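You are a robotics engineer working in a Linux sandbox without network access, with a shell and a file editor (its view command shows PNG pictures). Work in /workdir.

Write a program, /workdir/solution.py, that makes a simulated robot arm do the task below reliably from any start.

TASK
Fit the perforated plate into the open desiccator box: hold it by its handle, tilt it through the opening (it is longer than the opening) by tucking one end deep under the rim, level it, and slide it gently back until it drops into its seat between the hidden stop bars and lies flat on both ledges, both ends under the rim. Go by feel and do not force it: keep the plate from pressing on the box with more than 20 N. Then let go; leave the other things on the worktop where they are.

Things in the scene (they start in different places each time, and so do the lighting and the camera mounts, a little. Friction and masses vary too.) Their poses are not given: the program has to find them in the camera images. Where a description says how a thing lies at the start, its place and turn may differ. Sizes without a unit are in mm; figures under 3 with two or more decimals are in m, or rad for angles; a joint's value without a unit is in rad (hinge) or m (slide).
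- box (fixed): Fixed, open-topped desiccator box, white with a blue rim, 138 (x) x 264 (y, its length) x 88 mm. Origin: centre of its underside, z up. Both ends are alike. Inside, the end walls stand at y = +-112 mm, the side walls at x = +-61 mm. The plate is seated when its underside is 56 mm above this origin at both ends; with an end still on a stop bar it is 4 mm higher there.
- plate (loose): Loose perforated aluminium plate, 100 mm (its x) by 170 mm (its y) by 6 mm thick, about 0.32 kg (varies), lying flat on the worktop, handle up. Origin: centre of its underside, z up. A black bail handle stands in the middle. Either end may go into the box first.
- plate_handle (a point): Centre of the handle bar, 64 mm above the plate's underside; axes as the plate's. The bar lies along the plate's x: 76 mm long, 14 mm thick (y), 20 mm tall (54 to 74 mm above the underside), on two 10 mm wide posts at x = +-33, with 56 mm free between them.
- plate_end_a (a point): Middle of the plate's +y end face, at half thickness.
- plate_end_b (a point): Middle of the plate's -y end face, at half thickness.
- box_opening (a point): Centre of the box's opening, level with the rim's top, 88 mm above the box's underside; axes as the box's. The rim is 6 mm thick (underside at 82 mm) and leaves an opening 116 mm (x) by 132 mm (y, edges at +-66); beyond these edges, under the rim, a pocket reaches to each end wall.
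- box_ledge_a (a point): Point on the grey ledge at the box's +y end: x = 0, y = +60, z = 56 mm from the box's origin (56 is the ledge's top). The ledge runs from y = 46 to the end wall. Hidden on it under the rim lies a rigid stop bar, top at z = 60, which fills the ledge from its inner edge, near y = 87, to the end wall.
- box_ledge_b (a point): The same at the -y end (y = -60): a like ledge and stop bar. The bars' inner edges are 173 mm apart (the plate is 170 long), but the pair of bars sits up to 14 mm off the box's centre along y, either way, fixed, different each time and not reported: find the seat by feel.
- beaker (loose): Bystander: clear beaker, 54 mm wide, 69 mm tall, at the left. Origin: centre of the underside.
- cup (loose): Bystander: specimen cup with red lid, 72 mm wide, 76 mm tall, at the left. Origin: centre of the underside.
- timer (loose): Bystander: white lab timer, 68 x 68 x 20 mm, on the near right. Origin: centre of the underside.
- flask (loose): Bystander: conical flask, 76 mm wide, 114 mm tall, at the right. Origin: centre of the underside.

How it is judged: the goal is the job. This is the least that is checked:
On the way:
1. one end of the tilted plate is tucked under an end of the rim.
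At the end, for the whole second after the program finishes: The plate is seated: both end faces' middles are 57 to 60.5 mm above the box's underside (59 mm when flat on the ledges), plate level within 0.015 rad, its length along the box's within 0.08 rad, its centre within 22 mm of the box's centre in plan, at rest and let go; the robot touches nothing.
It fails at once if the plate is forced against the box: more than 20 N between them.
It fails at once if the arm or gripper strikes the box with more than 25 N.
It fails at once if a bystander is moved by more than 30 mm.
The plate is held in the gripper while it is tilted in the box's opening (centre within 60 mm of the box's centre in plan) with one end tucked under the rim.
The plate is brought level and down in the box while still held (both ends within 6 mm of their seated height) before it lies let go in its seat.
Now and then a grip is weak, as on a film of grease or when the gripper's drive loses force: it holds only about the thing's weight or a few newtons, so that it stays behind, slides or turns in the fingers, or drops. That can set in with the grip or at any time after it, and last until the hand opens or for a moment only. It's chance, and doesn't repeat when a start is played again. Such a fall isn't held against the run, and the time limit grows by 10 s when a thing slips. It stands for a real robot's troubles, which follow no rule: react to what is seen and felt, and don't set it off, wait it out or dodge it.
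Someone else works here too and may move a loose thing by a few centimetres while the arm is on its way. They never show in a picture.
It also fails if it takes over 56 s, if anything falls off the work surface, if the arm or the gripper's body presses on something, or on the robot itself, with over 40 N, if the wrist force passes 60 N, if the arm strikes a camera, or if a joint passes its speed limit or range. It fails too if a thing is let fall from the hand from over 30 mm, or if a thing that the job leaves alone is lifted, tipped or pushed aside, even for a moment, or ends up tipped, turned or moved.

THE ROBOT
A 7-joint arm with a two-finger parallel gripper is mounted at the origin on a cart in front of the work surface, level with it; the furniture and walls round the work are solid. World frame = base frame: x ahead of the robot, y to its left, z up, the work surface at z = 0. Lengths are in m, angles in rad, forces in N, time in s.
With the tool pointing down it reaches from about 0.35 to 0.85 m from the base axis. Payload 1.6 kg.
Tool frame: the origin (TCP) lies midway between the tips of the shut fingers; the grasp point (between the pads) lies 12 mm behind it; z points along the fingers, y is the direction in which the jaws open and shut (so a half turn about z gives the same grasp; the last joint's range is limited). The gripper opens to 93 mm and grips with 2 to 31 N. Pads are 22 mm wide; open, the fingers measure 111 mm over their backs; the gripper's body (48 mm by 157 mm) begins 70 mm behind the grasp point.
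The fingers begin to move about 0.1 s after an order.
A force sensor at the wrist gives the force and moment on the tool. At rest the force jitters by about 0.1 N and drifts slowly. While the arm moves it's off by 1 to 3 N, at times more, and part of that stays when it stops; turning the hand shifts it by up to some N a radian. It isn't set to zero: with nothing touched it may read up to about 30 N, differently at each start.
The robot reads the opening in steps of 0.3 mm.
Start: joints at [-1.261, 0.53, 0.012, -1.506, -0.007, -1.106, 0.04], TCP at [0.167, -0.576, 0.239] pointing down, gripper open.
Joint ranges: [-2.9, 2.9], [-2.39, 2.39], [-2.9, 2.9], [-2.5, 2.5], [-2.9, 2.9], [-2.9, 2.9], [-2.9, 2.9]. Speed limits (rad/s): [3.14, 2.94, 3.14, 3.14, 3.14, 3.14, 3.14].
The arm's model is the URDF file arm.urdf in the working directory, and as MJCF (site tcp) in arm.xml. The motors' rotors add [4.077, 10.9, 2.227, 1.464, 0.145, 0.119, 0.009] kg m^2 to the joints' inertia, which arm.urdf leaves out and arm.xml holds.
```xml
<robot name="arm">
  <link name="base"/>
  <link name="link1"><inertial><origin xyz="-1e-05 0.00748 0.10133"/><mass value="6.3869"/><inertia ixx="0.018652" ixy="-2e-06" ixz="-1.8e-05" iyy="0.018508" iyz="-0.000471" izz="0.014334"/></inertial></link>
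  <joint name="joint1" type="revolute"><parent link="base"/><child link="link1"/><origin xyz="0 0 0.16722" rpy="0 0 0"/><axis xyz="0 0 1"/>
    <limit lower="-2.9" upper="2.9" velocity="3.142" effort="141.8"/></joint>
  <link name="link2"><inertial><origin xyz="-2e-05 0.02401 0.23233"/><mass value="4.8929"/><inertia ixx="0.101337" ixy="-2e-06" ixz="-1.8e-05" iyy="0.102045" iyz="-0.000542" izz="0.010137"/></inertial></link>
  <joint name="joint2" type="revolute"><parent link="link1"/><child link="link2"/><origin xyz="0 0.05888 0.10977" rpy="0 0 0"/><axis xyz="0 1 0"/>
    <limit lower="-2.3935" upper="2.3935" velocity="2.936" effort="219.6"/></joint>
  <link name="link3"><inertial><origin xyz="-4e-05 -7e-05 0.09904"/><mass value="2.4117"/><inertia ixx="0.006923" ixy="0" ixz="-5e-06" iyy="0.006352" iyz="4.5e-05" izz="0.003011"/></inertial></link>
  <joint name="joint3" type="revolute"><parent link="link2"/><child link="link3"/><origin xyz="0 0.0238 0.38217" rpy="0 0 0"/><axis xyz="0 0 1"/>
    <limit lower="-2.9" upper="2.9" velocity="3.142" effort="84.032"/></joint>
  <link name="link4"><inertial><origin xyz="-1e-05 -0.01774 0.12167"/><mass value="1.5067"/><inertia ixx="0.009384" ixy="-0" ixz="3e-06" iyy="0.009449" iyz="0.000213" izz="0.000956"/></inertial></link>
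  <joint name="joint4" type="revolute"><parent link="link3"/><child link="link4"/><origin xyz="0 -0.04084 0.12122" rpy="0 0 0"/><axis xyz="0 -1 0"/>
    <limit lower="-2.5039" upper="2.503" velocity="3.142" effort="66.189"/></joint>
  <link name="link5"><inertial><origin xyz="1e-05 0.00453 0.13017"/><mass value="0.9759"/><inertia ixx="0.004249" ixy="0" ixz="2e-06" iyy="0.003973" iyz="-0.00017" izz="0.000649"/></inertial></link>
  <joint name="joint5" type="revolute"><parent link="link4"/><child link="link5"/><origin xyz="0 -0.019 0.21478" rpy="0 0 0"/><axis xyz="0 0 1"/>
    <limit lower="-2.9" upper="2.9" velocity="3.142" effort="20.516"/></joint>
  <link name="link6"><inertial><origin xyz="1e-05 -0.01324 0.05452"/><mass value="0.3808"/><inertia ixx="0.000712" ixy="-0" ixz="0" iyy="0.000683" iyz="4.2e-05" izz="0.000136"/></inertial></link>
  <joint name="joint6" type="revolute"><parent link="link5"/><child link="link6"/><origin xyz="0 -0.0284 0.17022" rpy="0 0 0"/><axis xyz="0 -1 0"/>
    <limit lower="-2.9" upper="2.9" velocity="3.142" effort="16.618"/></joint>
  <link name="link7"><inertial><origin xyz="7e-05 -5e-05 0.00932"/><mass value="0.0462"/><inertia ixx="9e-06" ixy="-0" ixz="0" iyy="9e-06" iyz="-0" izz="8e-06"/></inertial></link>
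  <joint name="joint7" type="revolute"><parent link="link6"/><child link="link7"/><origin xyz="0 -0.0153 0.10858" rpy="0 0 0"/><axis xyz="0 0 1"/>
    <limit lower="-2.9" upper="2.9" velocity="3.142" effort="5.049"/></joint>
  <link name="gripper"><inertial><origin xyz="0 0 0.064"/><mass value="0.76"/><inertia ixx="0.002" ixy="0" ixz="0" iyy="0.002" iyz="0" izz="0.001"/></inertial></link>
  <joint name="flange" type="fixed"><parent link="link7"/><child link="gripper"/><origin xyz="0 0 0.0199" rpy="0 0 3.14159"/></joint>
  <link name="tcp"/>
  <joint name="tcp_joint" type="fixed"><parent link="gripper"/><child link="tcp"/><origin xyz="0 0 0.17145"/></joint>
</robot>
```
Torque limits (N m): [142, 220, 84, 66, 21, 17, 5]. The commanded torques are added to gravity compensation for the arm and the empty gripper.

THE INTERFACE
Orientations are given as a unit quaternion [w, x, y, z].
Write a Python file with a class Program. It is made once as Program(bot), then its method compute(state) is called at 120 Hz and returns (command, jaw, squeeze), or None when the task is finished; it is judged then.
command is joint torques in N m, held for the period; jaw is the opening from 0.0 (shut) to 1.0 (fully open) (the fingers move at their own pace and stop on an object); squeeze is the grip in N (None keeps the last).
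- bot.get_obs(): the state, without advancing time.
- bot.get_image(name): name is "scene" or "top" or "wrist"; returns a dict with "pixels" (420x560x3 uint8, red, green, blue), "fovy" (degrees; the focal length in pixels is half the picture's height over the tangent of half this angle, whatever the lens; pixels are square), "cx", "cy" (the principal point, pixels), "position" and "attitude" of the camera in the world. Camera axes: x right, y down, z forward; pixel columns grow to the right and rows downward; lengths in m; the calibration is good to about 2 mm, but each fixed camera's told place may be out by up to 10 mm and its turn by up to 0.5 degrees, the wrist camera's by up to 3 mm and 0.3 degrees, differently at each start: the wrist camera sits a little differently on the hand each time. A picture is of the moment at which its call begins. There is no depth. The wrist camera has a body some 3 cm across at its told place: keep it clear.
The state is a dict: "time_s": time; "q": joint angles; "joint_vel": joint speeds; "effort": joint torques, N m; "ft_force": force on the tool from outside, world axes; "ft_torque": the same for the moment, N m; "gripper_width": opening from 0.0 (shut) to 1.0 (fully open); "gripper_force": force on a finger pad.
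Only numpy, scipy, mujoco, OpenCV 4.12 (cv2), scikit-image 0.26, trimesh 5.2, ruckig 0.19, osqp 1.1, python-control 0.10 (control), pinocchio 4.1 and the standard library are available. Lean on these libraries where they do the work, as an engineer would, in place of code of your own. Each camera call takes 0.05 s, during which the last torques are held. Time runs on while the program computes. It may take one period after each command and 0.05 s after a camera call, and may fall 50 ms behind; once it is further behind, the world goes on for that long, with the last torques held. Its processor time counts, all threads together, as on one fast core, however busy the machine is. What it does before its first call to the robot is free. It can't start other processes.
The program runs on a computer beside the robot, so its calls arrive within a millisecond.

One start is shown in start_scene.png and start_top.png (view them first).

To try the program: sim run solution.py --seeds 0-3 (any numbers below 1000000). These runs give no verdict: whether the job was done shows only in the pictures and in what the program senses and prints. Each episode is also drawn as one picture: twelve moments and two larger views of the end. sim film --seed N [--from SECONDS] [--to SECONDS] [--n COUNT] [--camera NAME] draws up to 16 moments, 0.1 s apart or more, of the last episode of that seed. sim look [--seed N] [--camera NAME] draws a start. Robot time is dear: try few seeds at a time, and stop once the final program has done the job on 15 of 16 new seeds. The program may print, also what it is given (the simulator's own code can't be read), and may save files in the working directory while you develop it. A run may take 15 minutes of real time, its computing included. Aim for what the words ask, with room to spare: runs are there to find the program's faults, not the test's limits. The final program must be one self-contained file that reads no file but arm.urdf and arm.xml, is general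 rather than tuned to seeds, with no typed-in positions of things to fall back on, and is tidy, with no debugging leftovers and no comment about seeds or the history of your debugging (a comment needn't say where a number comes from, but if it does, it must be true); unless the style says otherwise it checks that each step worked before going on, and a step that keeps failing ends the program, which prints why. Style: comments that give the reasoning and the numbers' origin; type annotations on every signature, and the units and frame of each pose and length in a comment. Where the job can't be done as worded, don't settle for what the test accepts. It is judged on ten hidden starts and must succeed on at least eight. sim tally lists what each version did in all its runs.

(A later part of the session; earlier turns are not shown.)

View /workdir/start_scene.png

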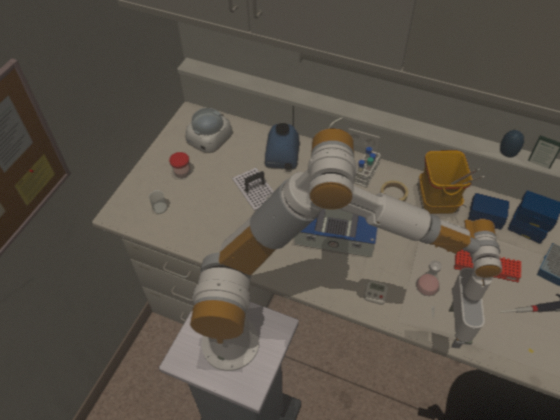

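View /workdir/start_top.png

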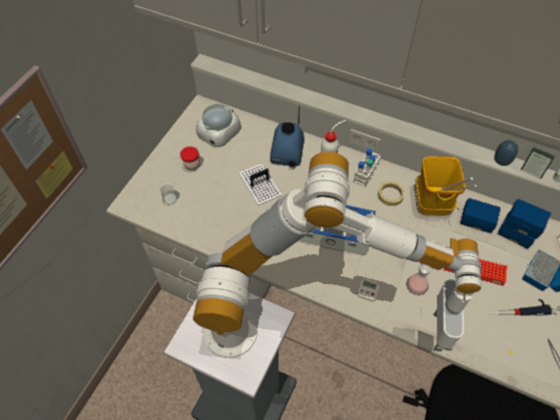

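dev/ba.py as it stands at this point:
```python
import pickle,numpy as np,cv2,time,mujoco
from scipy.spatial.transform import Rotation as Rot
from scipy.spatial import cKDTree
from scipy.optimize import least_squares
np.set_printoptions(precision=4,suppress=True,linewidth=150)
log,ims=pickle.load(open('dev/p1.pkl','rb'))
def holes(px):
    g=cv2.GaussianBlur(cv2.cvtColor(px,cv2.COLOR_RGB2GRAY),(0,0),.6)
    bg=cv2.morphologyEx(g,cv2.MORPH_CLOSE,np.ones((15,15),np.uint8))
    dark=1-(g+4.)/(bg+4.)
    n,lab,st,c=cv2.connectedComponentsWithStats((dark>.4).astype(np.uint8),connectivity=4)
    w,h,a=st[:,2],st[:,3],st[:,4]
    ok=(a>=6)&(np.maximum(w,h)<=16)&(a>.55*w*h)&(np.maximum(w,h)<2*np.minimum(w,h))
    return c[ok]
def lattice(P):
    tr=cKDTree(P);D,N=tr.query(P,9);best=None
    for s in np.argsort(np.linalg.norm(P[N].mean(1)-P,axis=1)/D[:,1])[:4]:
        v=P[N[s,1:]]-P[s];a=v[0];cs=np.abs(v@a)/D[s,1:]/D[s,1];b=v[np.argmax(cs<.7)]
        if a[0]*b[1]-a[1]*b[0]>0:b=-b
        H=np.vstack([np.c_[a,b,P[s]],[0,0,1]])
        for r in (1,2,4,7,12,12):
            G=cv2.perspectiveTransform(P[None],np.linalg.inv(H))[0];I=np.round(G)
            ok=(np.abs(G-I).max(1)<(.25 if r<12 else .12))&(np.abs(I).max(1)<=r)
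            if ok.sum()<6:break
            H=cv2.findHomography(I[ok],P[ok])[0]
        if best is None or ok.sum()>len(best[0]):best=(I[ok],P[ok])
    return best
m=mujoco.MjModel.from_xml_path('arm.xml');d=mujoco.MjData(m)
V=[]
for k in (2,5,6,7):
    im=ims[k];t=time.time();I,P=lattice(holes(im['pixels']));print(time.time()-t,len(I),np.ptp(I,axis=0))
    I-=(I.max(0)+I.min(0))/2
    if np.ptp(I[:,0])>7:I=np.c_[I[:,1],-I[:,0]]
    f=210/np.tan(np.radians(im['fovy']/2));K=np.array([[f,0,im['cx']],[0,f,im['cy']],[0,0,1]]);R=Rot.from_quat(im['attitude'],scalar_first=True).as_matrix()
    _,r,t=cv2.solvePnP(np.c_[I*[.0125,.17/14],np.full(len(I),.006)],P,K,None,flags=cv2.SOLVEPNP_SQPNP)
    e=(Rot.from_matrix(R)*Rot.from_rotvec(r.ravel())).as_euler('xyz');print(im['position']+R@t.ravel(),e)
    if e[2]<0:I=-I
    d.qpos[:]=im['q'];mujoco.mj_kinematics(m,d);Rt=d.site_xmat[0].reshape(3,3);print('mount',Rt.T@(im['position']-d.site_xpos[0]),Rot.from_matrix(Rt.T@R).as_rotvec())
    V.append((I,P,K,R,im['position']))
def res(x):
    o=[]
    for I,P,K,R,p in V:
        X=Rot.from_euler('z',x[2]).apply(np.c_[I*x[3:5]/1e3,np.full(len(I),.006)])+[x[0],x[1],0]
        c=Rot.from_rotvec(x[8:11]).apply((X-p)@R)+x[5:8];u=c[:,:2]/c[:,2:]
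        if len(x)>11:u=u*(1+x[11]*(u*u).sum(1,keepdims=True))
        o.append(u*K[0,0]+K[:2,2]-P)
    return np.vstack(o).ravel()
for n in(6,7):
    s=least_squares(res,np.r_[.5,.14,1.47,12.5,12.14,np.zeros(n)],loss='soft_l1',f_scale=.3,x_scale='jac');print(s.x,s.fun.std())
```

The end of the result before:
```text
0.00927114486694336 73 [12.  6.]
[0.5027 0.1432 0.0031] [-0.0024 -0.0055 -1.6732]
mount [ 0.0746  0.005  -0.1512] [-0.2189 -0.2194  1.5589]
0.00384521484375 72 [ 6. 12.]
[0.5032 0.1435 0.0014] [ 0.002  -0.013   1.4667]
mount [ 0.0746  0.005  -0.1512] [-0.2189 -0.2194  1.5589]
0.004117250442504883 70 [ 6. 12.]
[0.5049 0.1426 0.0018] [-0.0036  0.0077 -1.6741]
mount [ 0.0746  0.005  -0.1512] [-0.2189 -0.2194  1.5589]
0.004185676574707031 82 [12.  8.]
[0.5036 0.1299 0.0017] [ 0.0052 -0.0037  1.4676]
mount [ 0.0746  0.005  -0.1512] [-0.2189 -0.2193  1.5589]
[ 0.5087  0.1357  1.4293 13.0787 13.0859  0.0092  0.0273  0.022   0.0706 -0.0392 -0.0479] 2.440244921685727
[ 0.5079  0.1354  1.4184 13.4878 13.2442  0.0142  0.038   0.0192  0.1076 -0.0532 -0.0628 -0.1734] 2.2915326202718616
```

```bash
cd /workdir; python - <<'E'
s=open('dev/ba.py').read()
s=s.replace("    I-=(I.max","    k=cKDTree(I).query(I,3)[0][:,2]<1.5;I=I[k];P=P[k]\n    I-=(I.max")
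s=s.replace("    return c[ok]","""    yy,xx=np.nonzero(lab);l=lab[yy,xx];wt=np.clip(dark[yy,xx]-.4,0,.25);S=np.bincount(l,wt,n)[ok]
    return np.c_[np.bincount(l,wt*xx,n)[ok]/S,np.bincount(l,wt*yy,n)[ok]/S]""")
s+="""
import matplotlib;matplotlib.use('Agg');import matplotlib.pyplot as plt
f,a=plt.subplots(2,2,figsize=(16,12));r=s.fun.reshape(-1,2);o=0
for ax,v,k in zip(a.ravel(),V,(2,5,6,7)):
    P=v[1];ax.imshow(ims[k]['pixels']);ax.quiver(*P.T,*r[o:o+len(P)].T,color='r',angles='xy',scale_units='xy',scale=.05,width=.003);o+=len(P);c=P.mean(0);ax.set_xlim(c[0]-130,c[0]+130);ax.set_ylim(c[1]+100,c[1]-100)
plt.tight_layout();plt.savefig('dev/p.png',dpi=90)
"""
open('dev/ba.py','w').write(s)
E
python dev/ba.py
```

View /workdir/dev/p.png

```text
0.008182764053344727 73 [12.  6.]
[0.5027 0.1433 0.0029] [-0.0048 -0.0042 -1.673 ]
mount [ 0.0746  0.005  -0.1512] [-0.2189 -0.2194  1.5589]
0.005528926849365234 72 [ 6. 12.]
[0.5032 0.1435 0.0015] [ 0.0037 -0.0127  1.4665]
mount [ 0.0746  0.005  -0.1512] [-0.2189 -0.2194  1.5589]
0.00526881217956543 70 [ 6. 12.]
[0.5049 0.1425 0.0017] [-0.0044  0.008  -1.6743]
mount [ 0.0746  0.005  -0.1512] [-0.2189 -0.2194  1.5589]
0.005515098571777344 82 [12.  8.]
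[0.5049 0.1423 0.0018] [-0.0056  0.0071 -1.674 ]
mount [ 0.0746  0.005  -0.1512] [-0.2189 -0.2193  1.5589]
[ 0.5047  0.1437  1.4652 12.5036 12.201   0.0018  0.0017 -0.0001 -0.0008 -0.004  -0.0033] 0.1641126668437475
[ 0.5047  0.1437  1.4651 12.5045 12.2014  0.0018  0.0017 -0.0001 -0.0007 -0.004  -0.0034 -0.0007] 0.16396326779625192
```

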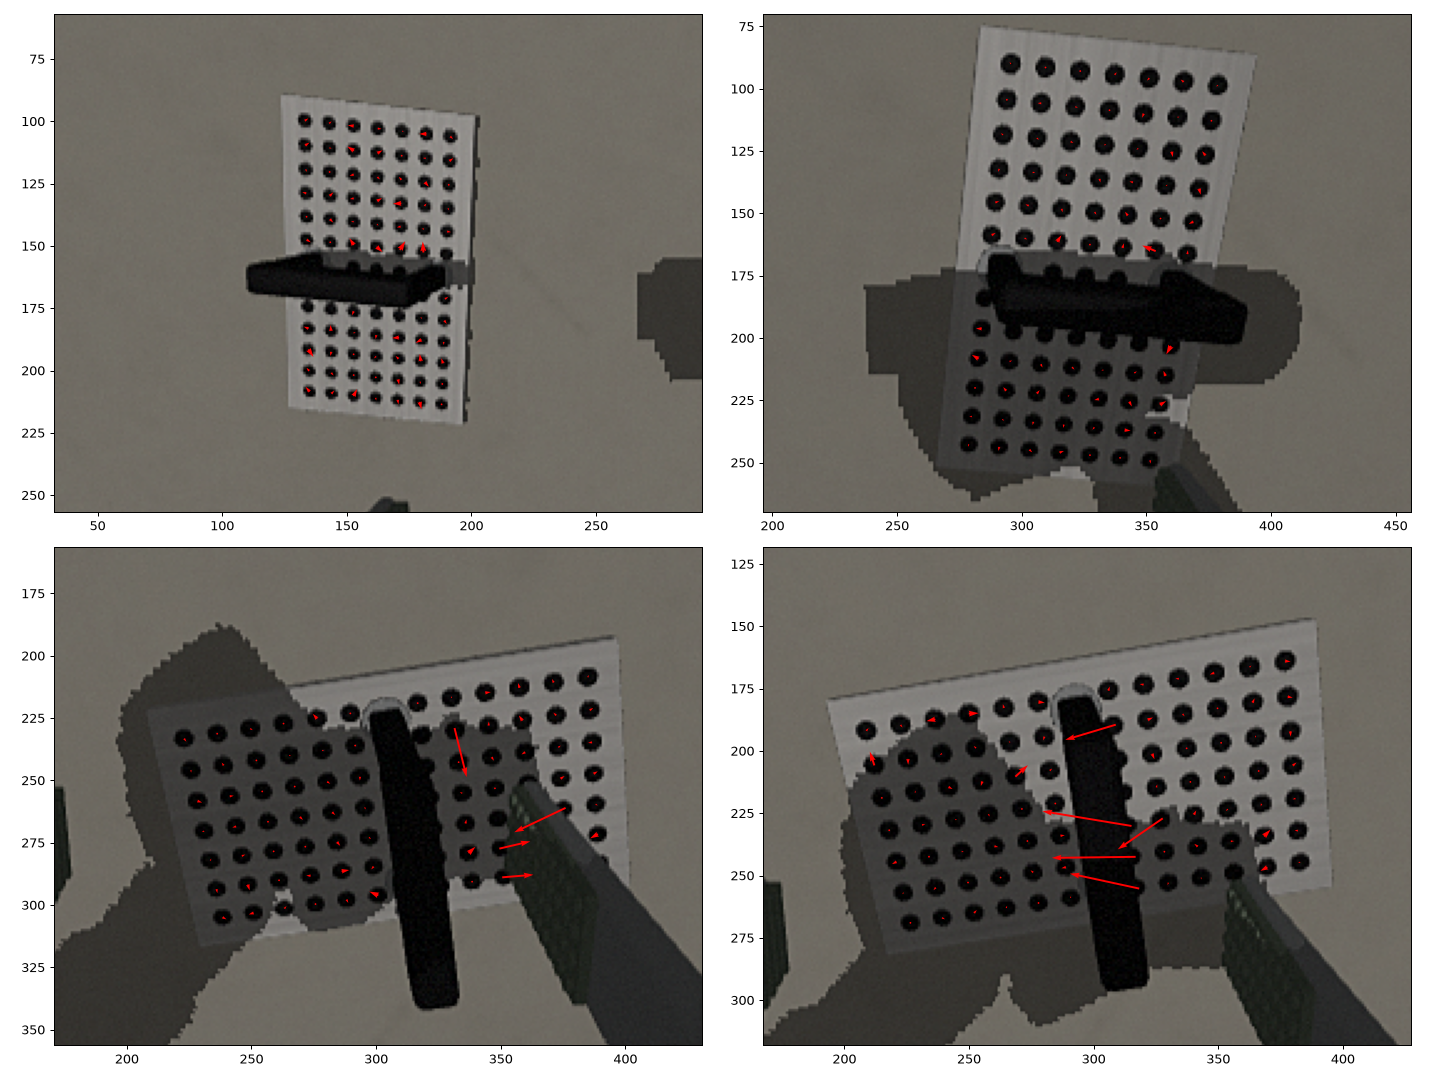

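```bash
cd /workdir; cat > solution.py <<'E'
"""Fit the perforated plate into the desiccator box.

The wrist camera finds the box by its blue rim and the plate by its grid of holes.
The grid gives the plate's full pose, also in the hand, so the plate can be tucked
under the rim and levelled without touching, and a slip shows. The hidden seat is
then found by feel. After a setback the plate is put down, looked for and gripped
afresh, and the job goes on from wherever the plate lies.

Units are m, rad, s, N and N m. A pose is a 4x4 matrix; `a_in_b` is the pose of
frame a in frame b, and any other pose is in the world (base) frame. Frames:
  tool   origin at the TCP, z along the fingers, y along the jaws' travel
  camera x right, y down, z forward
  plate  origin at the centre of its underside, y along its length, z up
  box    origin at the centre of its underside, y along its length, z up
Plate and box look the same after a half turn, so their x axes are always taken to
point the same way as the tool's. "Lead" (+1 or -1) is the y end that goes in first.
"""
from __future__ import annotations

from collections import deque
from dataclasses import dataclass
from typing import Any, Callable, Generator, Sequence

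import cv2
import mujoco
import numpy as np
from scipy.optimize import least_squares
from scipy.spatial import cKDTree
from scipy.spatial.transform import Rotation

Array = np.ndarray
Steps = Generator[None, None, Any]  # a piece of the job; yields once per control period

DT = 1 / 120  # s, control period

# Sizes from the task description (m, each in the thing's own frame).
PLATE_HALF_LENGTH = 0.085
PLATE_THICKNESS = 0.006
HANDLE_HEIGHT = 0.064
HANDLE_THICKNESS = 0.014
BOX_HALF = np.array([0.069, 0.132])  # x, y
RIM_TOP = 0.088
RIM_UNDERSIDE = 0.082
OPENING_HALF_LENGTH = 0.066
LEDGE_TOP = 0.056
SEAT_PLAY = 0.003  # 173 mm between the stop bars less the plate's 170 mm
SEAT_MAX_OFFSET = 0.014
JAW_SPAN = 0.093
PAD_SETBACK = 0.012  # grasp point behind the TCP
SQUEEZE = 31.0  # N, the gripper's most: the 20 mm tall bar has to take the plate's moments

# The holes, measured by a fit over several wrist pictures: 7 x 13, centred on the plate.
HOLE_PITCH = np.array([0.0125, 0.0122])  # m, plate x and y
HOLE_REACH = np.array([3, 6])  # holes to either side of the middle one

# Way in, as (y, z) of the lead end's lower edge in the box frame (m) and tilt (rad).
# z = 64 mm is 4 mm over the stop bar. y = 108 mm is 4 mm short of the end wall and
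# leaves the other end 4 mm inside the opening; there a tilt of 0.175 puts the plate
# about 5 mm under one end of the rim and 5 mm over the other.
ABOVE_OPENING = (0.054, 0.098, 0.38)
IN_OPENING = (0.054, 0.064, 0.38)
TUCKED = (0.108, 0.064, 0.175)
LEVELLED = (0.108, 0.064, 0.0)

CARRY_HEIGHT = 0.118  # m, world z of the plate's underside: over the box and the flask
# TCP places (m, world) from which the wrist camera covers the reachable worktop while
# the arm stays clear of the wall cabinets (seen to start near x = 0.65, z = 0.57).
SURVEY_POINTS = ((0.48, 0.0, 0.28), (0.46, 0.2, 0.26), (0.46, -0.2, 0.26))
JAW_READY = 0.55  # share of the span: 18 mm of room on each side of the bar
BUMP_FORCE = 8.0  # N: over the sensor's error in slow moves, well under the 20 N limit
MAX_TRIES = 5


class Setback(Exception):
    """A step did not work; the message says why."""


# ------------------------------------------------------------------------ geometry


def pose(xyz: Sequence[float] = (0, 0, 0), rotvec: Sequence[float] = (0, 0, 0)) -> Array:
    """Pose from a position (m) and a rotation vector (rad), both in the parent frame."""
    out = np.eye(4)
    out[:3, :3] = Rotation.from_rotvec(rotvec).as_matrix()
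    out[:3, 3] = xyz
    return out


def transform(a_in_b: Array, points: Array) -> Array:
    """Points (m) given in frame a, expressed in frame b."""
    return points @ a_in_b[:3, :3].T + a_in_b[:3, 3]


def difference(start: Array, goal: Array) -> tuple[Array, Array]:
    """Shift (m) and rotation vector (rad) from one pose to another, in their parent frame."""
    turn = Rotation.from_matrix(goal[:3, :3] @ start[:3, :3].T).as_rotvec()
    return goal[:3, 3] - start[:3, 3], turn


def is_near(a: Array, b: Array, distance: float, angle: float) -> bool:
    """Whether two poses in one frame agree within a distance (m) and an angle (rad)."""
    shift, turn = difference(a, b)
    return bool(np.linalg.norm(shift) < distance and np.linalg.norm(turn) < angle)


def yaw_of(frame: Array) -> float:
    """Heading (rad) of a pose's x axis about its parent's z axis."""
    return float(np.arctan2(frame[1, 0], frame[0, 0]))


def facing(frame: Array, direction: Array) -> Array:
    """The pose or its half turn about its own z, whichever has x along the world direction."""
    return frame if frame[:3, 0] @ direction >= 0 else frame @ pose(rotvec=(0, 0, np.pi))


def at_height(frame: Array, z: float) -> Array:
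    """The same world pose at another height z (m)."""
    return pose((0, 0, z - frame[2, 3])) @ frame


def waypoint(lead: int, y: float, z: float, tilt: float) -> Array:
    """Plate in the box frame, its lead edge at (lead * y, z) (m) and dipped by tilt (rad)."""
    edge_in_box = pose((0, lead * y, z), (-lead * tilt, 0, 0))
    return edge_in_box @ pose((0, -lead * PLATE_HALF_LENGTH, 0))


def end_of(plate_in_box: Array, side: int) -> Array:
    """Middle of the plate's +y or -y end face (m, box frame)."""
    return transform(plate_in_box, np.array([0, side * PLATE_HALF_LENGTH, PLATE_THICKNESS / 2]))


def is_under_rim(plate_in_box: Array, side: int) -> bool:
    """Whether that end is in its pocket, or within 2 mm of it, so that it cannot be lifted."""
    x, y, z = end_of(plate_in_box, side)
    return bool(abs(x) < BOX_HALF[0] and z < RIM_UNDERSIDE
                and OPENING_HALF_LENGTH - 0.002 < side * y < BOX_HALF[1])


def is_seated(plate_in_box: Array) -> bool:
    """Whether both ends are down. One end on a stop bar would tilt the plate by 0.024 rad."""
    tilt, height = plate_in_box[2, 1], plate_in_box[2, 3]
    return bool(abs(tilt) < 0.012 and abs(height - LEDGE_TOP) < 0.002)


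# Tool in the plate frame with the pads on the middle of the handle bar.
GRASP_IN_PLATE = pose((0, 0, HANDLE_HEIGHT - PAD_SETBACK), (np.pi, 0, 0))
POINT_DOWN = (np.pi, 0, 0)  # rad, rotation vector: tool down, camera on the far side


# -------------------------------------------------------------------------- vision


@dataclass
class View:
    """One wrist picture with its geometry."""

    pixels: Array  # RGB
    lens: Array  # 3x3 pinhole matrix, pixels
    camera: Array  # world pose

    def project(self, points: Array) -> Array:
        """Pixels (column, row) of world points (m)."""
        rays = transform(np.linalg.inv(self.camera), points) @ self.lens.T
        return rays[..., :2] / rays[..., 2:]

    def on_plane(self, pixels: Array, z: float) -> Array:
        """World (x, y) (m) where the pixels' rays meet the level plane at height z (m)."""
        rays = np.c_[pixels, np.ones(len(pixels))] @ np.linalg.inv(self.lens).T
        rays = rays @ self.camera[:3, :3].T
        return self.camera[:2, 3] + rays[:, :2] * (z - self.camera[2, 3]) / rays[:, 2:]


def rim_outline(view: View) -> Array | None:
    """Outline of the largest rim-blue patch as world (x, y) (m) at the rim's height."""
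    red, _, blue = cv2.split(cv2.GaussianBlur(view.pixels, (0, 0), 0.7).astype(np.float32))
    mask = blue - red > 0.3 * (blue + red) + 4  # a ratio, so shadows do not matter
    contours, _ = cv2.findContours(mask.astype(np.uint8), cv2.RETR_EXTERNAL, cv2.CHAIN_APPROX_NONE)
    largest = max(contours, key=cv2.contourArea, default=None)
    if largest is None or cv2.contourArea(largest) < 1500:  # px: half an end of the rim from afar
        return None
    return view.on_plane(largest[::3, 0], RIM_TOP)


def fit_box(outline: Array) -> tuple[Array, bool]:
    """The box's world pose from its rim outline (m, world), and whether the fit is sound."""
    centre, sides, degrees = cv2.minAreaRect(outline.astype(np.float32))
    yaw = np.radians(degrees) + (np.pi / 2 if sides[0] > sides[1] else 0)

    def misfit(guess: Array) -> Array:
        """Distances (m) to the rectangle (x, y, yaw, half width, half length)."""
        c, s = np.cos(guess[2]), np.sin(guess[2])
        local = (outline - guess[:2]) @ np.array([[c, -s], [s, c]])
        return (np.abs(local) - guess[3:]).max(axis=1)

    # The size is left free: it takes up the camera's height error and checks the fit.
    fit = least_squares(misfit, [*centre, yaw, *np.sort(sides) / 2], loss="cauchy",
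                        f_scale=0.001, max_nfev=25)
    sound = np.abs(fit.x[3:] - BOX_HALF).max() < 0.004 and np.mean(np.abs(fit.fun) < 0.002) > 0.5
    box = pose((*fit.x[:2], 0), (0, 0, fit.x[2]))
    return facing(box, box[:3, 3]), bool(sound)


def find_holes(grey: Array) -> Array:
    """Centres (pixels) of the small, round spots much darker than their surroundings."""
    size = 17  # px: a hole is about 11 px across with the plate in the hand
    surround = cv2.morphologyEx(grey, cv2.MORPH_CLOSE, np.ones((size, size), np.uint8))
    weight = np.clip(0.6 - (grey + 4.0) / (surround + 4.0), 0, 0.25)
    count, labels, stats, _ = cv2.connectedComponentsWithStats(
        (weight > 0).astype(np.uint8), connectivity=4)
    short, long = np.sort(stats[:, 2:4], axis=1).T
    area = stats[:, 4]
    keep = (area >= 6) & (long < size) & (long < 2 * short) & (area > 0.55 * short * long)
    rows, columns = np.nonzero(labels)
    total, u, v = (np.bincount(labels[rows, columns], weight[rows, columns] * factor, count)[keep]
                   for factor in (1, columns, rows))
    return np.c_[u / total, v / total]


def grow_grid(spots: Array, seed: Array, neighbours: Array) -> tuple[Array, Array]:
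    """Grow a square grid outward from one spot (all in pixels; neighbours nearest first).

    Returns each spot's grid cell and which spots lie on the grid.
    """
    steps = neighbours - seed
    lengths = np.linalg.norm(steps, axis=1)
    first, second = steps[0], steps[np.argmax(np.abs(steps @ steps[0]) < 0.7 * lengths * lengths[0])]
    # Rows grow downward, so a grid that is right-handed from above is left-handed in pixels.
    second = -second * np.sign(np.linalg.det([first, second]))
    grid_to_pixels = np.vstack([np.c_[first, second, seed], [0, 0, 1]])
    for reach in (1, 2, 4, 7, 12, 12):
        exact = cv2.perspectiveTransform(spots[None], np.linalg.pinv(grid_to_pixels))[0]
        cells = np.round(exact)
        on_grid = (np.abs(exact - cells).max(axis=1) < 0.2) & (np.abs(cells).max(axis=1) <= reach)
        grid_to_pixels = (cv2.findHomography(cells[on_grid], spots[on_grid])[0]
                          if on_grid.sum() >= 6 else None)
        if grid_to_pixels is None:
            return cells, np.zeros(len(spots), bool)
    return cells, on_grid


def grid_pose(view: View, cells: Array, spots: Array) -> Array | None:
    """World pose of a plate whose middle hole is cell (0, 0), or None if no plate fits."""
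    points = np.c_[cells * HOLE_PITCH, np.full(len(cells), PLATE_THICKNESS)]  # m, plate frame
    _, turn, shift = cv2.solvePnP(points, spots, view.lens, None, flags=cv2.SOLVEPNP_SQPNP)
    for _ in range(3):  # half-hidden holes are off centre: leave them out
        seen = cv2.projectPoints(points, turn, shift, view.lens, None)[0][:, 0]
        error = np.linalg.norm(seen - spots, axis=1)
        good = error <= 2.5 * np.median(error)
        turn, shift = cv2.solvePnPRefineLM(points[good], spots[good], view.lens, None, turn, shift)
    return view.camera @ pose(shift.ravel(), turn.ravel()) if np.median(error) < 0.5 else None


# Points inside the handle's bar and posts (m, plate frame).
HANDLE_POINTS = np.array(
    [(x, y, HANDLE_HEIGHT) for x in np.linspace(-0.033, 0.033, 7) for y in (-0.005, 0.005)]
    + [(x, 0, z) for x in (-0.033, 0.033) for z in np.linspace(0.012, 0.05, 6)])


def place_plate(view: View, grey: Array, cells: Array, spots: Array) -> Array | None:
    """World pose of the plate from a patch of its grid.

    The rim or the fingers may hide whole rows, so of the placings that cover the
    patch the one is taken that puts the black handle on the darkest pixels.
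    """
    middles = np.mgrid[-6:7, -6:7].reshape(2, -1).T
    best, best_score = None, -np.inf
    for turned in (cells, np.c_[cells[:, 1], -cells[:, 0]]):
        missed = (np.abs(turned - middles[:, None]) > HOLE_REACH).any(axis=2).sum(axis=1)
        covers = missed <= 3  # a few stray spots may fall on the grid by chance
        origin = grid_pose(view, turned, spots) if covers.any() else None
        if origin is None:
            continue
        for middle, strays in zip(middles[covers], missed[covers]):
            plate = origin @ pose((*middle * HOLE_PITCH, 0))
            u, v = view.project(transform(plate, HANDLE_POINTS)).astype(np.float32).T
            handle = cv2.remap(grey, u[None], v[None], cv2.INTER_LINEAR, borderValue=128)
            score = -np.log(handle + 8.0).mean() - 0.2 * strays
            if score > best_score:
                best, best_score = plate, score
    return best


def find_plate(view: View) -> Array | None:
    """World pose of the plate, however it lies or is held, or None if it is not seen."""
    least = 18  # holes: about three rows
    grey = cv2.GaussianBlur(cv2.cvtColor(view.pixels, cv2.COLOR_RGB2GRAY), (0, 0), 0.6)
    spots = find_holes(grey)
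    if len(spots) < least:
        return None
    distances, nearest = cKDTree(spots).query(spots, 9)
    # A hole inside the grid is the mean of its eight neighbours: start from such spots.
    lopsided = np.linalg.norm(spots[nearest].mean(axis=1) - spots, axis=1) / distances[:, 1]
    grids = [grow_grid(spots, spots[i], spots[nearest[i, 1:]]) for i in np.argsort(lopsided)[:8]]
    for cells, on_grid in sorted(grids, key=lambda grid: -grid[1].sum()):
        if on_grid.sum() >= least:
            plate = place_plate(view, grey, cells[on_grid], spots[on_grid])
            # A rack of another pitch would come out at an impossible height (m, world).
            if plate is not None and -0.015 < plate[2, 3] < 0.18:
                return plate
    return None


# ------------------------------------------------------------------------- control


class Servo:
    """Computed-torque control that makes the tool follow a stream of world poses."""

    # Joint friction, read off torque against speed in free moves (N m, N m s/rad).
    COULOMB = np.array([2.05, 2.2, 0.97, 0.97, 0.27, 0.215, 0.063])
    VISCOUS = np.array([1.5, 1.5, 0.7, 0.7, 0.15, 0.15, 0.15])
    # rad/s; higher at the light wrist joints, where friction counts for more.
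    BANDWIDTH = np.array([25.0, 25, 25, 25, 35, 35, 50])
    INTEGRAL_RATE = 4.0  # 1/s: takes up the plate's weight and left-over friction
    TORQUE_LIMIT = np.array([142.0, 220, 84, 66, 21, 17, 5])  # N m

    def __init__(self, model: mujoco.MjModel, q: Array) -> None:
        self.model, self.data = model, mujoco.MjData(model)
        model.opt.gravity[:] = 0  # the robot compensates gravity itself
        self.q_ref, self.speed_ref, self.integral = q.copy(), np.zeros(7), np.zeros(7)

    def tool_pose(self, q: Array) -> Array:
        """World pose of the tool at joint angles q (rad)."""
        self.data.qpos[:] = q
        mujoco.mj_kinematics(self.model, self.data)
        tool = np.eye(4)
        tool[:3, :3] = self.data.site("tcp").xmat.reshape(3, 3)
        tool[:3, 3] = self.data.site("tcp").xpos
        return tool

    def solve(self, target: Array) -> Array:
        """Joint angles (rad) for a world pose close to the last; joint 3 stays, elbow up."""
        q, jacobian, free = self.q_ref.copy(), np.zeros((6, 7)), [0, 1, 3, 4, 5, 6]
        for _ in range(2):
            error = np.concatenate(difference(self.tool_pose(q), target))
            mujoco.mj_comPos(self.model, self.data)
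            mujoco.mj_jacSite(self.model, self.data, jacobian[:3], jacobian[3:],
                              self.model.site("tcp").id)
            used = jacobian[:, free]
            q[free] += np.linalg.solve(used.T @ used + 1e-5 * np.eye(6), used.T @ error)
        step = np.clip(q, *(0.97 * self.model.jnt_range).T) - self.q_ref
        return self.q_ref + step / max(1.0, np.abs(step).max() / (2.5 * DT))  # at most 2.5 rad/s

    def torque(self, target: Array, q: Array, speed: Array) -> Array:
        """Joint torques (N m) for one period toward the target world pose."""
        q_ref = self.solve(target)
        speed_ref = (q_ref - self.q_ref) / DT
        acceleration = np.clip((speed_ref - self.speed_ref) / DT, -8, 8)
        self.q_ref, self.speed_ref = q_ref, speed_ref
        spring = self.BANDWIDTH**2 * (q_ref - q)
        bound = 0.01 * self.BANDWIDTH**2  # against wind-up: the spring's pull at 0.01 rad
        self.integral = np.clip(self.integral + self.INTEGRAL_RATE * DT * spring, -bound, bound)
        self.data.qpos[:], self.data.qvel[:] = q, speed_ref
        self.data.qacc[:] = (acceleration + spring + self.integral
                             + 1.6 * self.BANDWIDTH * (speed_ref - speed))
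        mujoco.mj_inverse(self.model, self.data)
        friction = 0.85 * self.COULOMB * np.tanh(speed_ref / 0.004) + self.VISCOUS * speed_ref
        return np.clip(self.data.qfrc_inverse + friction, -self.TORQUE_LIMIT, self.TORQUE_LIMIT)


# ------------------------------------------------------------------------- the job


class Program:
    """Runs the job as a generator that is advanced once per control period."""

    def __init__(self, bot: Any) -> None:
        cv2.setNumThreads(1)
        model = mujoco.MjModel.from_xml_path("arm.xml")
        self.bot = bot
        self.state = bot.get_obs()
        self.servo = Servo(model, self.state["q"])
        self.target = self.tool()  # commanded world pose of the tool
        self.jaw = JAW_READY
        self.readings: deque[Array] = deque(maxlen=18)  # force and moment, world axes
        self.zero = np.zeros(6)  # their reading at the last tare
        self.mount_fix: Array | None = None  # tool frame: told camera pose to true one
        self.box = np.eye(4)  # world pose, set by find_box
        self.plate_in_tool: Array | None = None  # set while the plate is held
        self.job = self.run()

    def compute(self, state: dict[str, Any]) -> tuple[Array, float, float] | None:
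        """One period: joint torques (N m), jaw opening (0 to 1) and squeeze (N)."""
        self.state = state
        self.readings.append(np.r_[state["ft_force"], state["ft_torque"]])
        try:
            next(self.job)
        except StopIteration:
            return None
        torque = self.servo.torque(self.target, self.state["q"], self.state["joint_vel"])
        return torque, self.jaw, SQUEEZE

    def say(self, message: str) -> None:
        """Print a message with the time."""
        print(f"{self.state['time_s']:5.1f} s: {message}")

    # Sensing

    def tool(self) -> Array:
        """Measured world pose of the tool."""
        return self.servo.tool_pose(self.state["q"])

    def load(self) -> Array:
        """Force (N) and moment (N m) since the tare, world axes, over the last 25 ms."""
        return np.mean(list(self.readings)[-3:], axis=0) - self.zero

    def tare(self) -> Steps:
        """Zero the force sensor at rest; every move and turn shifts it."""
        yield from self.wait(0.2)
        self.zero = np.mean(self.readings, axis=0)

    def has_handle(self) -> bool:
        """Whether the jaws stand at about the bar's thickness (wider if it has turned)."""
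        return -0.004 < self.state["gripper_width"] * JAW_SPAN - HANDLE_THICKNESS < 0.011

    def look(self) -> View:
        """Take a wrist picture. Only at rest: the torques are held meanwhile."""
        tool = self.tool()
        image = self.bot.get_image("wrist")
        self.state = self.bot.get_obs()
        turn = Rotation.from_quat(image["attitude"], scalar_first=True).as_rotvec()
        camera = pose(image["position"], turn)
        if self.mount_fix is not None:
            camera = tool @ self.mount_fix @ np.linalg.inv(tool) @ camera
        focal = len(image["pixels"]) / 2 / np.tan(np.radians(image["fovy"]) / 2)
        lens = np.array([[focal, 0, image["cx"]], [0, focal, image["cy"]], [0, 0, 1]])
        return View(image["pixels"], lens, camera)

    def see_plate(self) -> Steps:
        """Returns the plate's world pose as seen from where the hand is."""
        for _ in range(2):
            yield from self.wait(0.08)
            plate = find_plate(self.look())
            if plate is not None:
                return facing(plate, self.target[:3, 0])
        raise Setback("the plate is not in view")

    def in_box(self, frame: Array) -> Array:
        """A world pose expressed in the box frame."""
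        return np.linalg.inv(self.box) @ frame

    # Moving

    def wait(self, seconds: float) -> Steps:
        """Hold the pose."""
        for _ in range(round(seconds / DT)):
            yield

    def move(self, goal: Array, speed: float = 0.3, turn_rate: float = 0.8,
             stop: Callable[[], bool] | None = None) -> Steps:
        """Minimum-jerk straight move to a world pose; returns whether it got there.

        speed (m/s) and turn_rate (rad/s) are means; the peaks are 1.9 times as high.
        Once `stop` is true the tool brakes along the path, in 0.1 s from 0.2 m/s.
        """
        start = self.target
        shift, turn = difference(start, goal)
        length, angle = np.linalg.norm(shift), np.linalg.norm(turn)
        sweep = length + 0.2 * angle  # m: path of a point 0.2 m from the TCP, at most
        # The root keeps that point's acceleration under 1.5 m/s^2 in short moves.
        duration = max(length / speed, angle / turn_rate, 2 * np.sqrt(sweep), 0.1)
        phase, pace, braking = 0.0, 1.0, 0.0
        while phase < 1 and pace > 0:
            phase = min(1.0, phase + pace * DT / duration)
            share = phase**3 * (10 - 15 * phase + 6 * phase**2)
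            self.target = pose(rotvec=share * turn) @ start
            self.target[:3, 3] = start[:3, 3] + share * shift
            yield
            if not braking and stop is not None and stop():
                speed_now = 30 * (phase * (1 - phase))**2 * sweep / duration
                braking = 2.0 * DT / max(speed_now, 1e-3)
            pace -= braking
        return not braking

    def move_guarded(self, goal: Array, speed: float, turn_rate: float = 0.4,
                     limit: float = BUMP_FORCE) -> Steps:
        """Move as in `move`; a force over the limit (N) or losing the plate is a setback."""
        def lost() -> bool:
            return self.plate_in_tool is not None and not self.has_handle()

        def trouble() -> bool:
            return lost() or np.linalg.norm(self.load()[:3]) > limit

        start = self.target
        if (yield from self.move(goal, speed, turn_rate, trouble)):
            return
        if lost():
            raise Setback("the plate slipped out of the fingers")
        # Take the load off: go about 5 mm back the way the hand came.
        shift, turn = difference(self.target, start)
        share = 0.005 / max(np.linalg.norm(shift), 0.005)
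        back = pose(rotvec=share * turn) @ self.target
        back[:3, 3] = self.target[:3, 3] + share * shift
        yield from self.move(back)
        raise Setback("bumped into something")

    def move_plate(self, plate_in_box: Array, speed: float, turn_rate: float = 0.4,
                   limit: float = BUMP_FORCE) -> Steps:
        """Guarded move of the held plate to a pose in the box frame."""
        goal = self.box @ plate_in_box @ np.linalg.inv(self.plate_in_tool)
        yield from self.move_guarded(goal, speed, turn_rate, limit)

    def rise(self, z: float) -> Steps:
        """Raise the TCP straight up to at least world height z (m)."""
        if self.target[2, 3] < z:
            yield from self.move(at_height(self.target, z))

    # Steps of the job

    def run(self) -> Steps:
        """The whole job, begun again from wherever the plate lies after each setback."""
        try:
            plate = yield from self.find_box()
        except Setback as setback:
            self.say(f"giving up: {setback}")
            return
        for attempt in range(1, MAX_TRIES + 1):
            try:
                if plate is None:
                    plate = yield from self.search_plate()
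                plate = yield from self.grip(plate)
                lead = yield from self.bring_in(plate)
                yield from self.seat(lead)
                yield from self.let_go()
                yield from self.confirm()
                return
            except Setback as setback:
                self.say(f"try {attempt}: {setback}")
                plate = None
                yield from self.put_down()
                yield from self.let_go()
        self.say(f"giving up: the plate is not seated after {MAX_TRIES} tries, for the reasons above")

    def find_box(self) -> Steps:
        """Set the box's pose; returns the plate's world pose if it was seen on the way."""
        for point in SURVEY_POINTS:
            yield from self.move(pose(point, POINT_DOWN), speed=0.35)
            yield from self.wait(0.08)
            view = self.look()
            plate, outline = find_plate(view), rim_outline(view)
            for _ in range(3):
                if outline is None:
                    break
                # The camera, 75 mm out from the TCP, is then over the opening: it sees
                # the rim's top edges and none of its outer faces, clear of the fingers.
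                box, sound = fit_box(outline)
                over = box if sound else pose(box[:3, 3])
                over = over @ pose((-0.045, 0, 0.2), POINT_DOWN)
                if over[0, 3] > 0.6 or np.linalg.norm(over[:2, 3]) > 0.72:
                    break  # blue clutter at the back, under the cabinets or out of reach
                yield from self.move(over)
                yield from self.wait(0.1)
                outline = rim_outline(self.look())
                if outline is not None:
                    self.box, sound = fit_box(outline)
                    # Seen with the hand turned as it will be in the box, the camera's
                    # mounting error is the same for box and held plate, and cancels.
                    if sound and is_near(self.target, self.box_viewpoint(), 0.02, 0.1):
                        return plate
        raise Setback("the box was not found")

    def box_viewpoint(self) -> Array:
        """World pose of the tool from which the box is measured."""
        return self.box @ pose((-0.045, 0, 0.2), POINT_DOWN)

    def search_plate(self) -> Steps:
        """Returns the plate's world pose, looking from here first and then from afar."""
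        for point in (None, *SURVEY_POINTS):
            if point is not None:
                yield from self.rise(0.2)  # over the handle of a plate lying on the rim
                yield from self.move(pose(point, POINT_DOWN))
            yield from self.wait(0.08)
            plate = find_plate(self.look())
            if plate is not None:
                return plate
        raise Setback("the plate was not found lying handle up")

    def calibrate(self, plate: Array) -> None:
        """Correct the camera's height and tilt by a plate (world pose) flat on the worktop."""
        flat = pose((*plate[:2, 3], 0), (0, 0, yaw_of(plate)))
        if self.mount_fix is not None or not is_near(plate, flat, 0.008, 0.03):
            return
        tool, then = self.tool(), self.box_viewpoint()
        self.mount_fix = np.linalg.inv(tool) @ flat @ np.linalg.inv(plate) @ tool
        rim = then @ self.mount_fix @ np.linalg.inv(then) @ at_height(self.box, RIM_TOP)
        self.box = pose((*rim[:2, 3], 0), (0, 0, yaw_of(rim)))

    def grip(self, plate: Array) -> Steps:
        """Grip the plate last seen at this world pose; returns its world pose once held."""
        if plate[2, 2] < np.cos(0.8):
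            raise Setback("the plate lies too steeply to be gripped")
        plate = facing(plate, self.box[:3, 0])
        hover = plate @ pose((0, 0, 0.07)) @ GRASP_IN_PLATE
        if not is_near(self.target, hover, 0.03, 0.2):
            if np.linalg.norm(hover[:2, 3] - self.target[:2, 3]) > 0.03:
                yield from self.rise(max(hover[2, 3], CARRY_HEIGHT))
            yield from self.move(hover, turn_rate=1.0)
            plate = yield from self.see_plate()
        # Someone may move the plate: look again with the fingertips 10 mm over the bar.
        for _ in range(4):
            aimed = plate
            yield from self.move(aimed @ pose((0, 0, 0.032)) @ GRASP_IN_PLATE, speed=0.1)
            plate = yield from self.see_plate()
            if is_near(plate, aimed, 0.004, 0.04):
                break
        else:
            raise Setback("the plate does not lie still")
        yield from self.tare()
        aimed = plate
        yield from self.move_guarded(aimed @ GRASP_IN_PLATE, speed=0.05)
        plate = yield from self.see_plate()
        if not is_near(plate, aimed, 0.004, 0.05):
            raise Setback("the plate moved as the hand came down")
        self.calibrate(plate)
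        self.jaw = 0.0
        for _ in range(round(1.2 / DT)):
            yield
            if self.has_handle() and self.state["gripper_force"] > 0.8 * SQUEEZE:
                break
        else:
            raise Setback("no firm grip on the handle")
        yield from self.wait(0.1)
        plate = yield from self.see_plate()
        self.plate_in_tool = np.linalg.inv(self.tool()) @ plate
        return plate

    def check_grip(self) -> Steps:
        """Measure the plate in the hand anew; if it has slid or turned, the grip is weak."""
        plate = yield from self.see_plate()
        before, self.plate_in_tool = self.plate_in_tool, np.linalg.inv(self.tool()) @ plate
        if not is_near(before, self.plate_in_tool, 0.003, 0.05):
            raise Setback("the plate slid in the fingers")
        if self.state["gripper_force"] < 0.5 * SQUEEZE:
            raise Setback("the gripper has lost force")

    def bring_in(self, plate: Array) -> Steps:
        """Take the held plate from its world pose to under the rim; returns the lead end."""
        plate_in_box = self.in_box(plate)
        tucked = [side for side in (1, -1) if is_under_rim(plate_in_box, side)]
        heights = {side: end_of(plate_in_box, side)[2] for side in (1, -1)}  # m, box frame
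        if tucked and max(heights.values()) < RIM_UNDERSIDE:
            # It is inside already, its higher end on a stop bar: lift it just clear.
            lead = max(heights, key=heights.get)
            edge = min(lead * end_of(plate_in_box, lead)[1], LEVELLED[0])
            yield from self.move_plate(waypoint(lead, edge, *LEVELLED[1:]), 0.02)
            return lead
        if tucked:
            # It leans on the rim: lift it onto the way in at the depth it has reached.
            lead = tucked[0]
            edge = min(lead * end_of(plate_in_box, lead)[1], TUCKED[0])
            tilt = np.interp(edge, (IN_OPENING[0], TUCKED[0]), (IN_OPENING[2], TUCKED[2]))
            yield from self.move_plate(waypoint(lead, edge, TUCKED[1], tilt), 0.02)
        else:
            # Dipping the end further from the base bends the wrist away from straight.
            lead = 1 if self.box[:3, 1] @ self.box[:3, 3] > 0 else -1
            yield from self.carry(plate)
            yield from self.move_plate(waypoint(lead, *ABOVE_OPENING), 0.1)
            yield from self.tare()
            yield from self.move_plate(waypoint(lead, *IN_OPENING), 0.04)
        for point, speed in ((TUCKED, 0.03), (LEVELLED, 0.014)):
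            yield from self.check_grip()
            yield from self.tare()
            yield from self.move_plate(waypoint(lead, *point), speed)
        return lead

    def carry(self, plate: Array) -> Steps:
        """Lift the held plate from its world pose and bring it, level, over the opening."""
        # The grip is first checked 10 mm up, where a failing one does no harm.
        for z in (plate[2, 3] + 0.01, max(CARRY_HEIGHT, plate[2, 3] + 0.01)):
            if z >= CARRY_HEIGHT:
                z += PLATE_HALF_LENGTH * abs(plate[2, 1])  # a tilted plate's low end
            goal = at_height(plate, z) @ np.linalg.inv(self.plate_in_tool)
            yield from self.move_guarded(goal, 0.12, limit=1.5 * BUMP_FORCE)
            yield from self.check_grip()
        # Turning the hand shifts the force reading by several N, hence the wider limit.
        yield from self.move_plate(pose((0, 0, CARRY_HEIGHT)), 0.22, 0.8, 2.5 * BUMP_FORCE)
        yield from self.check_grip()
        yield from self.tare()

    def seat(self, lead: int) -> Steps:
        yield from self.check_grip()
        yield from self.tare()
        yield from self.move_plate(waypoint(lead, .108, .064, -0.028), 0.02)
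        yield from self.move(at_height(self.target, self.target[2, 3] - .006), 0.003, stop=lambda: self.load()[2] > 2)
        yield from self.wait(.5)
        yield from self.move(pose(-lead*.045*self.box[:3, 1]) @ self.target, 0.008, stop=lambda: lead*self.load()[:3] @ self.box[:3, 1] > 5)
        yield from self.wait(.5)
        yield from self.see_plate()
        yield from self.move(pose(lead*.003*self.box[:3, 1]) @ self.target, 0.003)
        p = self.in_box((yield from self.see_plate()))
        yield from self.move_plate(pose((0, p[1, 3], LEDGE_TOP)), 0.003)

    def put_down(self) -> Steps:
        """If the plate is still in the fingers, lower it until something carries it."""
        if self.plate_in_tool is None or not self.has_handle():
            return
        yield from self.tare()
        lowest = at_height(self.target, GRASP_IN_PLATE[2, 3] - 0.002)
        yield from self.move(lowest, 0.02, stop=lambda: self.load()[2] > 2.5 or not self.has_handle())

    def let_go(self) -> Steps:
        """Open the jaws and back the fingers off the handle."""
        self.jaw, self.plate_in_tool = JAW_READY, None
        yield from self.wait(0.5)
        yield from self.move(self.target @ pose((0, 0, -0.06)))

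    def confirm(self) -> Steps:
        """Check that the released plate lies in its seat."""
        plate_in_box = self.in_box((yield from self.see_plate()))
        if not is_seated(plate_in_box):
            raise Setback("the released plate does not lie in its seat")
        a, b = (1000 * end_of(plate_in_box, side)[2] for side in (1, -1))
        x, y = 1000 * plate_in_box[:2, 3]
        self.say(f"seated: ends {a:.1f} and {b:.1f} mm up, centre ({x:.1f}, {y:.1f}) mm, "
                 f"turned {yaw_of(plate_in_box):.3f} rad")
E
cat > dev/tail.py <<'E'

import pickle as _pk, time as _t, os as _os
np.set_printoptions(precision=4,suppress=True,linewidth=170)
_P=Program
class Program(_P):
    def __init__(s,bot):
        s.L=[];s.V=[];super().__init__(bot);s.n=len([f for f in _os.listdir('dev/logs')]);s.fn='dev/logs/%d.pkl'%int(abs(s.state['ft_force'][0])*1e3+abs(s.state['ft_force'][1])*1e4)
    def where(s):
        g=s.job;o=[]
        while g is not None and g.gi_frame is not None: o.append(g.gi_code.co_name);g=g.gi_yieldfrom
        return '/'.join(o[1:])
    def look(s):
        v=super().look();s.V.append((s.state['time_s'],v.pixels,v.lens,v.camera));return v
    def see_plate(s):
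        p=yield from super().see_plate()
        f=lambda T:'%s %s'%(np.round(T[:3,3]*1e3,1),np.round(Rotation.from_matrix(T[:3,:3]).as_rotvec(),3))
        if VERBOSE: s.say('%s box %s hand %s gf %.1f w %.1f'%(s.L[-1]['w'][:22],f(s.in_box(p)),f(GRASP_IN_PLATE@np.linalg.inv(s.tool())@p),s.state['gripper_force'],s.state['gripper_width']*93))
        return p
    def compute(s,st):
        r=super().compute(st)
        s.L.append(dict(st,tool=s.tool(),target=s.target,load=s.load(),w=s.where(),qr=s.servo.q_ref))
        if r is None: _pk.dump((s.L,s.V,s.box),open(s.fn,'wb'));print(s.fn,'box',s.box[:2,3],yaw_of(s.box))
        return r
VERBOSE=1
E
mkdir -p dev/logs; cat solution.py dev/tail.py > dev/t.py; sim run dev/t.py --seeds 0
```

```text
seed 0: ran (27.75 s, 0.16 s of it while the program computed)
  peaks (forces smoothed over 0.04 s; joint_speed as a share of its limit): {'wrist_N': 9.24, 'joint_speed': 0.77}
  printed:
      5.7 s: grip/see_plate/see_pla box [-156.9  383.5    0.7] [ 0.006  0.001 -1.337] hand [ -2.1   1.7 -70.7] [ 0.005 -0.001 -0.002] gf 0.0 w 51.2
      6.2 s: grip/see_plate/see_pla box [-157.   383.4    0.7] [ 0.005 -0.002 -1.337] hand [  0.2  -0.2 -32. ] [ 0.001 -0.003 -0.   ] gf 0.0 w 51.2
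      7.2 s: grip/see_plate/see_pla box [-157.2  383.3    0.8] [ 0.005 -0.002 -1.337] hand [-0.  -0.2 -0. ] [-0. -0. -0.] gf 0.0 w 51.2
      7.7 s: grip/see_plate/see_pla box [-158.2  383.4   -0. ] [ 0.001  0.    -1.336] hand [-0.  -1.3 -0.8] [-0.005 -0.001  0.001] gf 31.0 w 13.9
      8.1 s: bring_in/carry/check_g box [-158.4  383.1    9.7] [ 0.002 -0.001 -1.336] hand [-0.  -1.1 -0.9] [-0.002 -0.001  0.002] gf 31.0 w 13.9
      9.1 s: bring_in/carry/check_g box [-158.2  383.4  117.9] [ 0.001 -0.    -1.336] hand [-0.  -1.1 -0.8] [-0.002 -0.001  0.002] gf 31.0 w 13.9
     11.1 s: bring_in/carry/check_g box [ -0.1   0.3 118. ] [ 0.001 -0.    -0.002] hand [-0.1 -1.  -0.9] [-0.001 -0.001  0.002] gf 31.0 w 13.9
     13.5 s: bring_in/check_grip/se box [ 0.  24.8 95.5] [ 0.379  0.    -0.   ] hand [-0.1 -1.2 -0.9] [-0.003 -0.001  0.002] gf 31.0 w 13.9
     15.2 s: bring_in/check_grip/se box [ -0.  -24.2  78.8] [0.175 0.001 0.001] hand [-0.1 -1.1 -0.9] [-0.003 -0.     0.002] gf 31.0 w 13.9
     16.8 s: seat/check_grip/see_pl box [  0.  -22.9  64.1] [ 0.001 -0.001  0.   ] hand [-0.1 -1.  -0.8] [-0.002 -0.001  0.002] gf 31.0 w 13.9
     23.3 s: seat/see_plate/see_pla box [ 0.1 13.2 58.6] [-0.03   0.002  0.001] hand [-0.1 -1.2 -0.8] [-0.002  0.     0.002] gf 31.0 w 13.9
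     24.4 s: seat/see_plate/see_pla box [-0.1 13.1 57.9] [-0.023  0.    -0.001] hand [-0.1 -0.9 -0.8] [ 0.    -0.001  0.002] gf 31.0 w 13.9
     26.3 s: confirm/see_plate/see_ box [-0.  13.1 55.9] [-0.001  0.    -0.   ] hand [ -0.1  -0.9 -60.9] [-0.003 -0.001  0.002] gf 0.0 w 51.2
     26.3 s: seated: ends 58.8 and 59.0 mm up, centre (-0.0, 13.1) mm, turned -0.000 rad
    dev/logs/135312.pkl box [ 0.5254 -0.2685] -0.33703451731397804
seed 0 drawn, picture: /workdir/pics/film_3_0.png
1 run
```

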